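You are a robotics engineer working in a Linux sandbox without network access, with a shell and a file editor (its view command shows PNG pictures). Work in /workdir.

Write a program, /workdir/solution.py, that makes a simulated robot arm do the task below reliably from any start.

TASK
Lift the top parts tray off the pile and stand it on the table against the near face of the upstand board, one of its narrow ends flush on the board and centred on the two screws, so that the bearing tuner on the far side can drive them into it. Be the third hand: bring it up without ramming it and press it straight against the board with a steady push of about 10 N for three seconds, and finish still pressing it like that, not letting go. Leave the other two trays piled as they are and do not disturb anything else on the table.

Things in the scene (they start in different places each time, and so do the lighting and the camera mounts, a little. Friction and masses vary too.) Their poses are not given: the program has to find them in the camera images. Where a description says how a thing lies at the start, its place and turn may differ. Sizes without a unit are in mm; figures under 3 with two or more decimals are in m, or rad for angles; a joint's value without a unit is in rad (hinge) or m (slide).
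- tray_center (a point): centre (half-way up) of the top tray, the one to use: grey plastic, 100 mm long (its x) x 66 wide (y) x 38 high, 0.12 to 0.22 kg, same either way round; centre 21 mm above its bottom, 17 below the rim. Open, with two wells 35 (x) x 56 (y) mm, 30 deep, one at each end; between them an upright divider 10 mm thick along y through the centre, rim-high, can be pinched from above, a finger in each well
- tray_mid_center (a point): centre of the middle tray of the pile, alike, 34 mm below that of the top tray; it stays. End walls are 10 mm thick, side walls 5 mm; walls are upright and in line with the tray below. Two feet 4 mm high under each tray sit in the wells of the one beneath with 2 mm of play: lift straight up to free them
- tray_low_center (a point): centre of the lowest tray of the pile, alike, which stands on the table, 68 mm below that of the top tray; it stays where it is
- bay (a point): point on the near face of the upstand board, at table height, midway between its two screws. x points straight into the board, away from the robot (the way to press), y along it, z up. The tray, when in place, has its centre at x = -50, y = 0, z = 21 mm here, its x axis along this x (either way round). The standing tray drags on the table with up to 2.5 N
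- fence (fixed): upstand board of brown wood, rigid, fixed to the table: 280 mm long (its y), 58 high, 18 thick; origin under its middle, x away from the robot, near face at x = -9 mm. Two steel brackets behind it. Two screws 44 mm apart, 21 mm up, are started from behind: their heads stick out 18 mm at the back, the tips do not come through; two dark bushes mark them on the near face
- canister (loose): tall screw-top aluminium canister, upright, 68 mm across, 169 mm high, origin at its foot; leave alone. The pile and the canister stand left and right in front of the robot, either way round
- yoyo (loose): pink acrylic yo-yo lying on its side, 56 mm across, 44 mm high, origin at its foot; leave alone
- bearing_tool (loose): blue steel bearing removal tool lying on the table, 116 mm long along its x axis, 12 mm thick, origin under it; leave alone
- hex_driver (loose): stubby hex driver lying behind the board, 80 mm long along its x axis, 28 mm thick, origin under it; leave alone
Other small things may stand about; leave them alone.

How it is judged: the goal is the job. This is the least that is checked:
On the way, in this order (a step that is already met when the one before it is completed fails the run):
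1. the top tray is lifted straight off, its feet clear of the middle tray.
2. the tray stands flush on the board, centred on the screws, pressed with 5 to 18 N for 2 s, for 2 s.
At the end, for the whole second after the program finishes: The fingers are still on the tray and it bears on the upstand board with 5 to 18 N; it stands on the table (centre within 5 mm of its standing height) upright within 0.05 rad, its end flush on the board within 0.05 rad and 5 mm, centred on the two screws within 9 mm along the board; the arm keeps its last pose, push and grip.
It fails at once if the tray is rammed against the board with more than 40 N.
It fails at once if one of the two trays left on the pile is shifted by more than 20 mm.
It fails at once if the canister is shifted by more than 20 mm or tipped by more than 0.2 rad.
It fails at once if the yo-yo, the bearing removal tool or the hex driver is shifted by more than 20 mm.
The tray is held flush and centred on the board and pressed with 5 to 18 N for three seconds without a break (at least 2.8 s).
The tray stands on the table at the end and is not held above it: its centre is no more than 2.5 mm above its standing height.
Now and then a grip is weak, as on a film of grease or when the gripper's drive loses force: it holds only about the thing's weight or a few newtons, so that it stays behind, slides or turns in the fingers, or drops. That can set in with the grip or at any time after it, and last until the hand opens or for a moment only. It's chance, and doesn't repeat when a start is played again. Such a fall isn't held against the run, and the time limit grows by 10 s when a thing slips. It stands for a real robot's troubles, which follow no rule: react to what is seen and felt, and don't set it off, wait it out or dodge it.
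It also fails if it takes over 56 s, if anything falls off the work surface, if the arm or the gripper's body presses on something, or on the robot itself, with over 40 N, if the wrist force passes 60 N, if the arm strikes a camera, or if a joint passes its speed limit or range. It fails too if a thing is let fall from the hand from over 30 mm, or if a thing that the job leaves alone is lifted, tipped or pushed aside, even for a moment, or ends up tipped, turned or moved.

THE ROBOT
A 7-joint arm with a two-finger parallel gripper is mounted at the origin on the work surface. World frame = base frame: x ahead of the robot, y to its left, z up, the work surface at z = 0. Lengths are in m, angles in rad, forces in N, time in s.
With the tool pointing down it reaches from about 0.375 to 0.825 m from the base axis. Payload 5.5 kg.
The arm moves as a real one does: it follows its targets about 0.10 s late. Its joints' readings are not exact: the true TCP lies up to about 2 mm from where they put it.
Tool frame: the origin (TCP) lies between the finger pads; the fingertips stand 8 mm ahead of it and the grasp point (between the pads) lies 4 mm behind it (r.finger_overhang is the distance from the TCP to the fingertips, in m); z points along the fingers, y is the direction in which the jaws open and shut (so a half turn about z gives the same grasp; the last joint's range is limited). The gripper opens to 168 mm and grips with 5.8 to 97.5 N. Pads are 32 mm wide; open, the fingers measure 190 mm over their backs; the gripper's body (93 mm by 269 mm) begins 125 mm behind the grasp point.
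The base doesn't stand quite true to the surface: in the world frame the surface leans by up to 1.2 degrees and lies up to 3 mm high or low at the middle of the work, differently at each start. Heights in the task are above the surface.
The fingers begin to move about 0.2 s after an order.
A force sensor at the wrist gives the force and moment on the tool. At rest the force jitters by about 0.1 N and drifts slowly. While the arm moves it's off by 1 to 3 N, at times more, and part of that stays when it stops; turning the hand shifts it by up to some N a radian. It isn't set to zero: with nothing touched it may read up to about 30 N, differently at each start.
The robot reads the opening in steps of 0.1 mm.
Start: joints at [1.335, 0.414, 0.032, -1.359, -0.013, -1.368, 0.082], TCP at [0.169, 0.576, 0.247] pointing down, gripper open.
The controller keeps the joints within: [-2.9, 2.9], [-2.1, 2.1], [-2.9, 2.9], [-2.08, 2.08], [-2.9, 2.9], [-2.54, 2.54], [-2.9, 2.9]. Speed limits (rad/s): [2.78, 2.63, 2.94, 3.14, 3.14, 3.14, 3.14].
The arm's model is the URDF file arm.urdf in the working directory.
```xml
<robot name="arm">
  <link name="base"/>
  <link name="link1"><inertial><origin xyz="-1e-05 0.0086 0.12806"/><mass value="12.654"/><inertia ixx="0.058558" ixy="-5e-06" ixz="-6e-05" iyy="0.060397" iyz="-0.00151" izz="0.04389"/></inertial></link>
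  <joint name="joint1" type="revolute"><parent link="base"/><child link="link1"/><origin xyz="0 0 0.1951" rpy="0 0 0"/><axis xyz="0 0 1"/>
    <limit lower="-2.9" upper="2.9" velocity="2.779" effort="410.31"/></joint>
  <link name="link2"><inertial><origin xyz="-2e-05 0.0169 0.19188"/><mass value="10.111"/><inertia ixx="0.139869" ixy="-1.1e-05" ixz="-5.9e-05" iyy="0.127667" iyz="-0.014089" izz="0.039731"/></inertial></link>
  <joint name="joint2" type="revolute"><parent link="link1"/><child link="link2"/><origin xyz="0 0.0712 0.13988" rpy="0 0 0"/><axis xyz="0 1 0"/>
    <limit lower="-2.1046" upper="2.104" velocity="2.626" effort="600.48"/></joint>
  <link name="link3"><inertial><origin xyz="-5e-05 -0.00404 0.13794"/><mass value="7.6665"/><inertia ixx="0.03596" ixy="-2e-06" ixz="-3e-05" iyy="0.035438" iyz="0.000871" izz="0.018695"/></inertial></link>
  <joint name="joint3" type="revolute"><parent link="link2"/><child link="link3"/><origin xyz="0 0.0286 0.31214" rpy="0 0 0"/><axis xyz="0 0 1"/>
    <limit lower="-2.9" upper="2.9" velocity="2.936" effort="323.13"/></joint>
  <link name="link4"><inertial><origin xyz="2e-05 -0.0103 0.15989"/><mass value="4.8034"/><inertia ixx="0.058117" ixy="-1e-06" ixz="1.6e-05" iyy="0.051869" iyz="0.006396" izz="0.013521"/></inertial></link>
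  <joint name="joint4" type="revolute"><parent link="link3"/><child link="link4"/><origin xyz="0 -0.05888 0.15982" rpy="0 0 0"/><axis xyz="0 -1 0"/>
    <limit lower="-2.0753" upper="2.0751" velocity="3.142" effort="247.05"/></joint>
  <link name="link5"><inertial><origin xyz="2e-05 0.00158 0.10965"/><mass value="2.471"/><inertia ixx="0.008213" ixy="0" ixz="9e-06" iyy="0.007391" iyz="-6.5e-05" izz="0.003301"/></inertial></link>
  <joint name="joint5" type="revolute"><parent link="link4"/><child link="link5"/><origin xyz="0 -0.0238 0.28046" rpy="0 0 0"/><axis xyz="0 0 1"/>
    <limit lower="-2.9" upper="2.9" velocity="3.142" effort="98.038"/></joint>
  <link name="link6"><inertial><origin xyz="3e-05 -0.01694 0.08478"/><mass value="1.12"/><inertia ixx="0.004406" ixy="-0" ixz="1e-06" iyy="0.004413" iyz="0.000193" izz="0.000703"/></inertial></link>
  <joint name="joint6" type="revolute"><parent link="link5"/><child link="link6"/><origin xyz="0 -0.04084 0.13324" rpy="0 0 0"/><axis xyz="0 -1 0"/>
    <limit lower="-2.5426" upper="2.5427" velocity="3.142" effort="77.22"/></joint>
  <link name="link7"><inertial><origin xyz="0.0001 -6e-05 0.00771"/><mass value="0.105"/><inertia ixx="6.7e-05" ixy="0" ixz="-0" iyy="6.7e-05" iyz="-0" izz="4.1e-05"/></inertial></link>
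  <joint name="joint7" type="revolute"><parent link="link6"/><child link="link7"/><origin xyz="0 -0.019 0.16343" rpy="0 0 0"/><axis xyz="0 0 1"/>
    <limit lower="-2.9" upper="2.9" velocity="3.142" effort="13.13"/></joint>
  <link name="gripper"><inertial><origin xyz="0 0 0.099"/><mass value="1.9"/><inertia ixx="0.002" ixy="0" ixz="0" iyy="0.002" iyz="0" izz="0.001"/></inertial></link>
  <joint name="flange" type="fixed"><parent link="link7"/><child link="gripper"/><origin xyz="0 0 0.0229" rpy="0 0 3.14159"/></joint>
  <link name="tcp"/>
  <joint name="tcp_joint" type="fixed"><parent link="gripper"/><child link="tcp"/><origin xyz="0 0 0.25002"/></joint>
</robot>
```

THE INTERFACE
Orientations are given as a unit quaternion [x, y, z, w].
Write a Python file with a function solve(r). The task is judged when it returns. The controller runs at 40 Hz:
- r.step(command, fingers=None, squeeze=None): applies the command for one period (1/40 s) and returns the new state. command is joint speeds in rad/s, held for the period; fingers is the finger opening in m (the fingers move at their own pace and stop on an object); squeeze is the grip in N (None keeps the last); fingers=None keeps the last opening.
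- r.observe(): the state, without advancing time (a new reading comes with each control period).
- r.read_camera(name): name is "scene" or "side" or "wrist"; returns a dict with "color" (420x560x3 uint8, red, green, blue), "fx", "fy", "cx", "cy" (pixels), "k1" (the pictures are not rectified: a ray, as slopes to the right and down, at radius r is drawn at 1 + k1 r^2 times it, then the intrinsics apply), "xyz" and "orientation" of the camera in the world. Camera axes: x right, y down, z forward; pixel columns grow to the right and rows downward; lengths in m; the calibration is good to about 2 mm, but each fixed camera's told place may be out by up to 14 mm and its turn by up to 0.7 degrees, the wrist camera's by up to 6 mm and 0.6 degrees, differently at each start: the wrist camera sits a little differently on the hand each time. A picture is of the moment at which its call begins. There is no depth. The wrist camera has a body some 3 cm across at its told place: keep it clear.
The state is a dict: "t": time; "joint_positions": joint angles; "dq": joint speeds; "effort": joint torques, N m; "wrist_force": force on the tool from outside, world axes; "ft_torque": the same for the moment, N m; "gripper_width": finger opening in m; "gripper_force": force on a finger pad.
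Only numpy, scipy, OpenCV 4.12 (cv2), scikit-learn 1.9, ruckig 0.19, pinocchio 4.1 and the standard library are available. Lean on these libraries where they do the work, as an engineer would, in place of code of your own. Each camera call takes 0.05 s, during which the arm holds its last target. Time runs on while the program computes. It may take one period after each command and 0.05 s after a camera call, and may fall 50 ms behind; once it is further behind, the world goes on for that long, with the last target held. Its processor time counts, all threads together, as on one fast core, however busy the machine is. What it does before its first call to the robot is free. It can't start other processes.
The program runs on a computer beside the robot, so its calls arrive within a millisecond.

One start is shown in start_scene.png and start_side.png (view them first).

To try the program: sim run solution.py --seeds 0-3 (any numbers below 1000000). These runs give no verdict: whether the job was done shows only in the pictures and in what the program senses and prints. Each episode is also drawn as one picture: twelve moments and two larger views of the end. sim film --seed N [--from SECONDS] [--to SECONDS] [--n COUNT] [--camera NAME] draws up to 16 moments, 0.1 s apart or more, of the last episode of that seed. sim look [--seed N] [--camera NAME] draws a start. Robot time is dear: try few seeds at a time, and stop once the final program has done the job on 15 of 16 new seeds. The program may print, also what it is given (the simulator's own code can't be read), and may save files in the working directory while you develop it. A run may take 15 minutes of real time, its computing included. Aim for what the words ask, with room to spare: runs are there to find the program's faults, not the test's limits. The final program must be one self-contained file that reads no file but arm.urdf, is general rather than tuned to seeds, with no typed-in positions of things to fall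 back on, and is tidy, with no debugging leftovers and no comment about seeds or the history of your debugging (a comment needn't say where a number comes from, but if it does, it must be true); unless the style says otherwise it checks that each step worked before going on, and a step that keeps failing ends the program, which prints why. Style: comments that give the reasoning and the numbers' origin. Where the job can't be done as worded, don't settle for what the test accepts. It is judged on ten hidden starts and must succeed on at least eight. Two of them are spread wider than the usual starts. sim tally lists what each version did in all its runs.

View /workdir/start_scene.png

View /workdir/start_side.png

```bash
cd /workdir; ls -la; cat arm.urdf | head -70; sim --help; sim run --help; sim look --help; sim film --help; nproc
```

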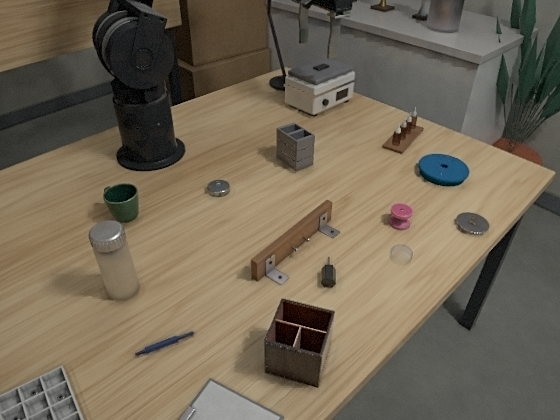

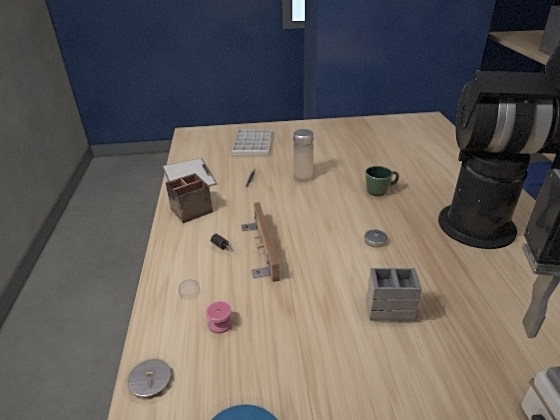

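```text
total 640
drwxr-xr-x  3 agent agent   4096 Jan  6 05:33 .
drwxr-xr-x 23 root  root    4096 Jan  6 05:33 ..
-rw-r--r--  1 agent agent   3487 Jan  1  1970 arm.urdf
drwxr-xr-x  2 agent agent   4096 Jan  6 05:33 pics
-rw-r--r--  1 agent agent 327721 Jan  1  1970 start_scene.png
-rw-r--r--  1 agent agent 303842 Jan  1  1970 start_side.png
<robot name="arm">
  <link name="base"/>
  <link name="link1"><inertial><origin xyz="-1e-05 0.0086 0.12806"/><mass value="12.654"/><inertia ixx="0.058558" ixy="-5e-06" ixz="-6e-05" iyy="0.060397" iyz="-0.00151" izz="0.04389"/></inertial></link>
  <joint name="joint1" type="revolute"><parent link="base"/><child link="link1"/><origin xyz="0 0 0.1951" rpy="0 0 0"/><axis xyz="0 0 1"/>
    <limit lower="-2.9" upper="2.9" velocity="2.779" effort="410.31"/></joint>
  <link name="link2"><inertial><origin xyz="-2e-05 0.0169 0.19188"/><mass value="10.111"/><inertia ixx="0.139869" ixy="-1.1e-05" ixz="-5.9e-05" iyy="0.127667" iyz="-0.014089" izz="0.039731"/></inertial></link>
  <joint name="joint2" type="revolute"><parent link="link1"/><child link="link2"/><origin xyz="0 0.0712 0.13988" rpy="0 0 0"/><axis xyz="0 1 0"/>
    <limit lower="-2.1046" upper="2.104" velocity="2.626" effort="600.48"/></joint>
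  <link name="link3"><inertial><origin xyz="-5e-05 -0.00404 0.13794"/><mass value="7.6665"/><inertia ixx="0.03596" ixy="-2e-06" ixz="-3e-05" iyy="0.035438" iyz="0.000871" izz="0.018695"/></inertial></link>
  <joint name="joint3" type="revolute"><parent link="link2"/><child link="link3"/><origin xyz="0 0.0286 0.31214" rpy="0 0 0"/><axis xyz="0 0 1"/>
    <limit lower="-2.9" upper="2.9" velocity="2.936" effort="323.13"/></joint>
  <link name="link4"><inertial><origin xyz="2e-05 -0.0103 0.15989"/><mass value="4.8034"/><inertia ixx="0.058117" ixy="-1e-06" ixz="1.6e-05" iyy="0.051869" iyz="0.006396" izz="0.013521"/></inertial></link>
  <joint name="joint4" type="revolute"><parent link="link3"/><child link="link4"/><origin xyz="0 -0.05888 0.15982" rpy="0 0 0"/><axis xyz="0 -1 0"/>
    <limit lower="-2.0753" upper="2.0751" velocity="3.142" effort="247.05"/></joint>
  <link name="link5"><inertial><origin xyz="2e-05 0.00158 0.10965"/><mass value="2.471"/><inertia ixx="0.008213" ixy="0" ixz="9e-06" iyy="0.007391" iyz="-6.5e-05" izz="0.003301"/></inertial></link>
  <joint name="joint5" type="revolute"><parent link="link4"/><child link="link5"/><origin xyz="0 -0.0238 0.28046" rpy="0 0 0"/><axis xyz="0 0 1"/>
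    <limit lower="-2.9" upper="2.9" velocity="3.142" effort="98.038"/></joint>
  <link name="link6"><inertial><origin xyz="3e-05 -0.01694 0.08478"/><mass value="1.12"/><inertia ixx="0.004406" ixy="-0" ixz="1e-06" iyy="0.004413" iyz="0.000193" izz="0.000703"/></inertial></link>
  <joint name="joint6" type="revolute"><parent link="link5"/><child link="link6"/><origin xyz="0 -0.04084 0.13324" rpy="0 0 0"/><axis xyz="0 -1 0"/>
    <limit lower="-2.5426" upper="2.5427" velocity="3.142" effort="77.22"/></joint>
  <link name="link7"><inertial><origin xyz="0.0001 -6e-05 0.00771"/><mass value="0.105"/><inertia ixx="6.7e-05" ixy="0" ixz="-0" iyy="6.7e-05" iyz="-0" izz="4.1e-05"/></inertial></link>
  <joint name="joint7" type="revolute"><parent link="link6"/><child link="link7"/><origin xyz="0 -0.019 0.16343" rpy="0 0 0"/><axis xyz="0 0 1"/>
    <limit lower="-2.9" upper="2.9" velocity="3.142" effort="13.13"/></joint>
  <link name="gripper"><inertial><origin xyz="0 0 0.099"/><mass value="1.9"/><inertia ixx="0.002" ixy="0" ixz="0" iyy="0.002" iyz="0" izz="0.001"/></inertial></link>
  <joint name="flange" type="fixed"><parent link="link7"/><child link="gripper"/><origin xyz="0 0 0.0229" rpy="0 0 3.14159"/></joint>
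  <link name="tcp"/>
  <joint name="tcp_joint" type="fixed"><parent link="gripper"/><child link="tcp"/><origin xyz="0 0 0.25002"/></joint>
</robot>usage: sim [-h] {run,look,film,tally} ...

positional arguments:
  {run,look,film,tally}

options:
  -h, --help            show this help message and exit
usage: sim run [-h] [--seeds SEEDS] [--film] program

positional arguments:
  program

options:
  -h, --help     show this help message and exit
  --seeds SEEDS
  --film
usage: sim look [-h] [--seed SEED] [--camera CAMERA]

options:
  -h, --help       show this help message and exit
  --seed SEED
  --camera CAMERA
usage: sim film [-h] [--seed SEED] [--from START] [--to STOP] [--n N]
                [--camera CAMERA]

options:
  -h, --help       show this help message and exit
  --seed SEED
  --from START
  --to STOP
  --n N
  --camera CAMERA
4
```

```bash
cd /workdir; for s in 0 1 2 3 4 5; do sim look --seed $s; done; sim look --seed 0 --camera wrist; ls pics; python3 -c "import cv2, matplotlib; print(cv2.__version__)"
```

```text
picture: /workdir/pics/look_1.png
picture: /workdir/pics/look_2.png
picture: /workdir/pics/look_3.png
picture: /workdir/pics/look_4.png
picture: /workdir/pics/look_5.png
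picture: /workdir/pics/look_6.png
picture: /workdir/pics/look_7.png
look_1.png
look_2.png
look_3.png
look_4.png
look_5.png
look_6.png
look_7.png
Traceback (most recent call last):
  File "<string>", line 1, in <module>
    import cv2, matplotlib; print(cv2.__version__)
    ^^^^^^^^^^^^^^^^^^^^^^
ModuleNotFoundError: No module named 'matplotlib'
```

```bash
cd /workdir; python3 -c "
import cv2,numpy as np
im=[cv2.imread(f'pics/look_{i}.png') for i in range(1,8)]
print([i.shape for i in im])
cv2.imwrite('m.png',np.vstack([np.hstack(im[0:3]),np.hstack(im[3:6])]))
"
```

View /workdir/m.png

View /workdir/pics/look_7.png

```text
[(420, 560, 3), (420, 560, 3), (420, 560, 3), (420, 560, 3), (420, 560, 3), (420, 560, 3), (420, 560, 3)]
```

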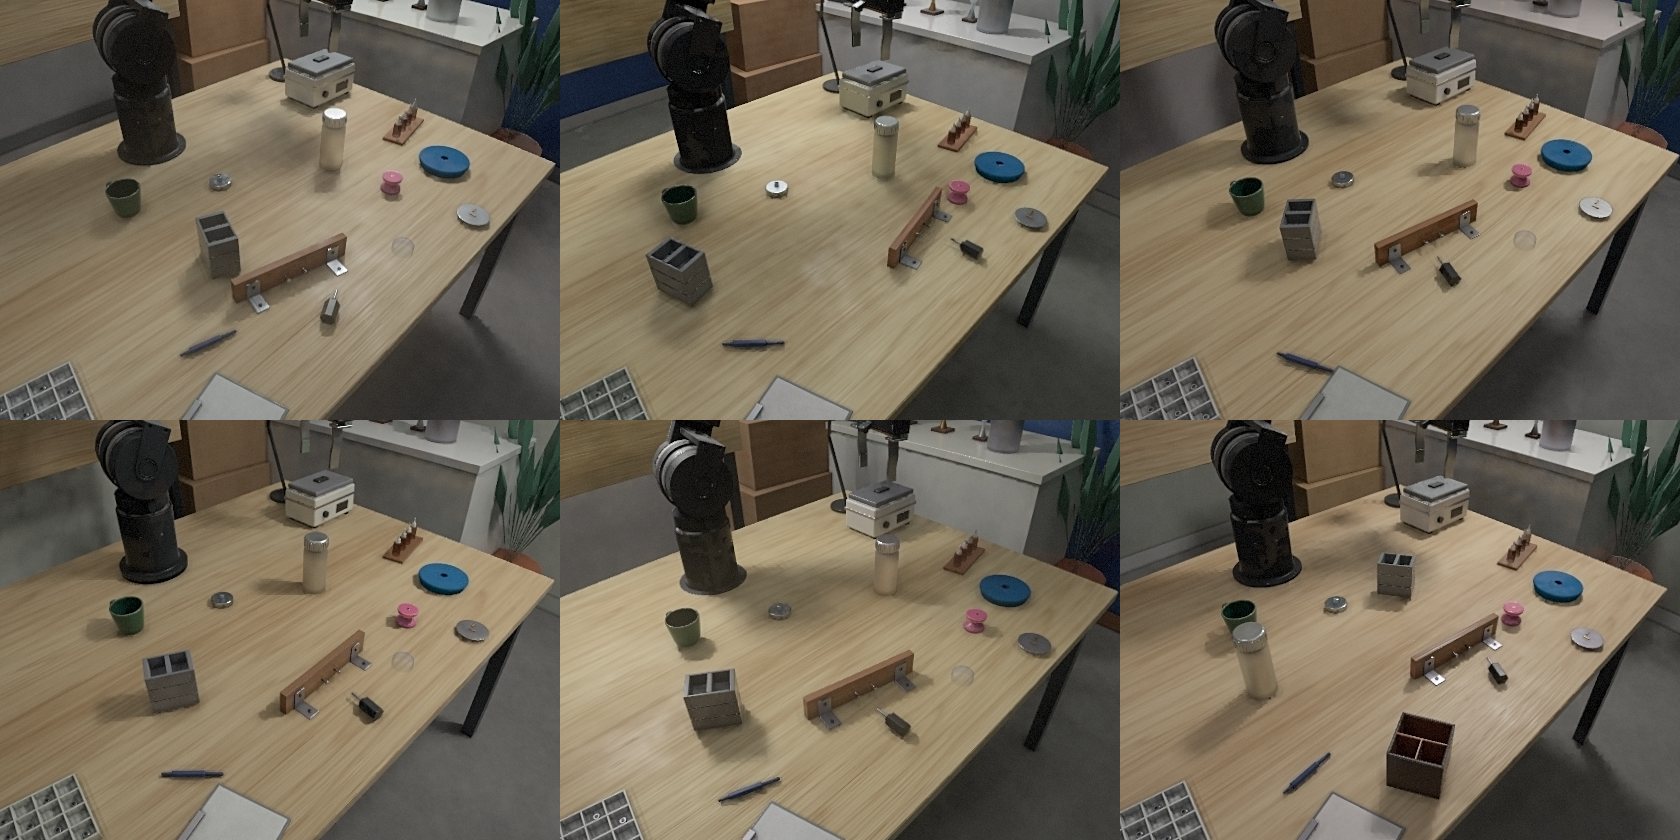

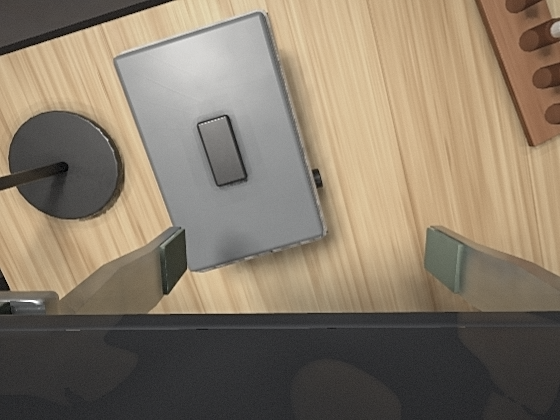

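```bash
cd /workdir; mkdir -p dev data; cat > dev/probe0.py <<'E'
import numpy as np, pinocchio as pin, pickle
from scipy.spatial.transform import Rotation as R
np.set_printoptions(precision=4,suppress=True)
def solve(r):
    m=pin.buildModelFromUrdf('arm.urdf'); d=m.createData(); f=m.getFrameId('tcp')
    s=r.observe(); print(s, r.finger_overhang, [a for a in dir(r) if not a.startswith('_')])
    pin.framesForwardKinematics(m,d,np.array(s['joint_positions'])); T=d.oMf[f]; print(T)
    for n in ['scene','side','wrist']:
        c=r.read_camera(n); print(n,{k:v for k,v in c.items() if k!='color'})
    print(T.rotation.T@(np.array(c['xyz'])-T.translation)); print(T.rotation.T@R.from_quat(c['orientation']).as_matrix())
E
sim run dev/probe0.py --seeds 0-1
```

```text
seed 0: ran (1.45 s)
  peaks (forces smoothed over 0.04 s; joint_speed as a share of its limit): {'wrist_N': 0.07, 'joint_speed': 0.0}
  printed:
    {'t': 0.0, 'joint_positions': array([ 1.3345,  0.4146,  0.0322, -1.3597, -0.0131, -1.3684,  0.0815]), 'dq': array([-0.001 , -0.0004, -0.0006,  0.0001,  0.0004,  0.0012,  0.0005]), 'effort': array([ -0.0525, -90.2259,  -3.772 ,  35.2428,  -1.7626,  -0.0588,
             0.0162]), 'wrist_force': array([  9.4943,  18.3381, -30.7221]), 'ft_torque': array([ 0.4664, -0.5751, -0.2002]), 'gripper_force': 0.0, 'gripper_width': 0.167634} 0.008 ['MotionError', 'finger_overhang', 'observe', 'read_camera', 'step']
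      R =
        0.281858     0.959456 -0.000293727
        0.959456    -0.281858 -0.000896459
    -0.000942903 -2.91444e-05           -1
      p = 0.169016 0.575438 0.246007
    
    scene {'fx': 444.73840026127823, 'fy': 444.73840026127823, 'cx': 279.6598347668429, 'cy': 212.35233860973716, 'k1': -0.09751396787474739, 'xyz': array([ 1.1412, -0.5781,  0.7339]), 'orientation': array([ 0.8313,  0.3468, -0.1618, -0.4031])}
    side {'fx': 428.42353767057455, 'fy': 428.42353767057455, 'cx': 283.15017890196816, 'cy': 210.70711275875328, 'k1': -0.019849081093934923, 'xyz': array([0.6632, 0.919 , 0.7351]), 'orientation': array([ 0.0237,  0.888 , -0.4585, -0.026 ])}
    wrist {'fx': 349.6049146215469, 'fy': 349.6049146215469, 'cx': 281.7358085468831, 'cy': 212.09119768416713, 'k1': 0.001164161328842746, 'xyz': array([0.1745, 0.6456, 0.475 ]), 'orientation': array([ 0.9851, -0.1414, -0.0139,  0.0966])}
    [ 0.0686 -0.0145 -0.2291]
    [[ 0.0005 -0.9811 -0.1933]
     [ 1.      0.0005  0.0001]
     [ 0.     -0.1933  0.9811]]
seed 1: ran (1.45 s)
  peaks (forces smoothed over 0.04 s; joint_speed as a share of its limit): {'wrist_N': 0.07, 'joint_speed': 0.0}
  printed:
    {'t': 0.0, 'joint_positions': array([ 1.3345,  0.4146,  0.0322, -1.3598, -0.0131, -1.3684,  0.0815]), 'dq': array([-0.0008, -0.    ,  0.001 ,  0.0008,  0.0009,  0.0012,  0.0002]), 'effort': array([ -1.2459, -88.5839,  -4.0469,  29.1251,  -2.2793,   0.0427,
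             0.016 ]), 'wrist_force': array([  2.7557, -17.418 ,  -7.9204]), 'ft_torque': array([-0.198 ,  0.0527, -0.1944]), 'gripper_force': 0.0, 'gripper_width': 0.167634} 0.008 ['MotionError', 'finger_overhang', 'observe', 'read_camera', 'step']
      R =
        0.281816     0.959469 -0.000291769
        0.959468    -0.281816 -0.000884029
    -0.000930423 -3.08096e-05           -1
      p = 0.169007 0.575445 0.245996
    
    scene {'fx': 444.73840026127823, 'fy': 444.73840026127823, 'cx': 279.6598347668429, 'cy': 212.35233860973716, 'k1': -0.09751396787474739, 'xyz': array([ 1.1586, -0.5883,  0.6827]), 'orientation': array([ 0.8273,  0.335 , -0.1702, -0.4176])}
    side {'fx': 428.42353767057455, 'fy': 428.42353767057455, 'cx': 283.15017890196816, 'cy': 210.70711275875328, 'k1': -0.019849081093934923, 'xyz': array([0.6749, 0.9415, 0.7349]), 'orientation': array([ 0.0431,  0.8851, -0.4629, -0.0233])}
    wrist {'fx': 349.6049146215469, 'fy': 349.6049146215469, 'cx': 281.7358085468831, 'cy': 212.09119768416713, 'k1': 0.001164161328842746, 'xyz': array([0.1745, 0.6456, 0.475 ]), 'orientation': array([ 0.9851, -0.1414, -0.0139,  0.0966])}
    [ 0.0686 -0.0145 -0.2291]
    [[ 0.0005 -0.9811 -0.1933]
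     [ 1.      0.0005  0.0001]
     [ 0.     -0.1933  0.9811]]
2 run
```

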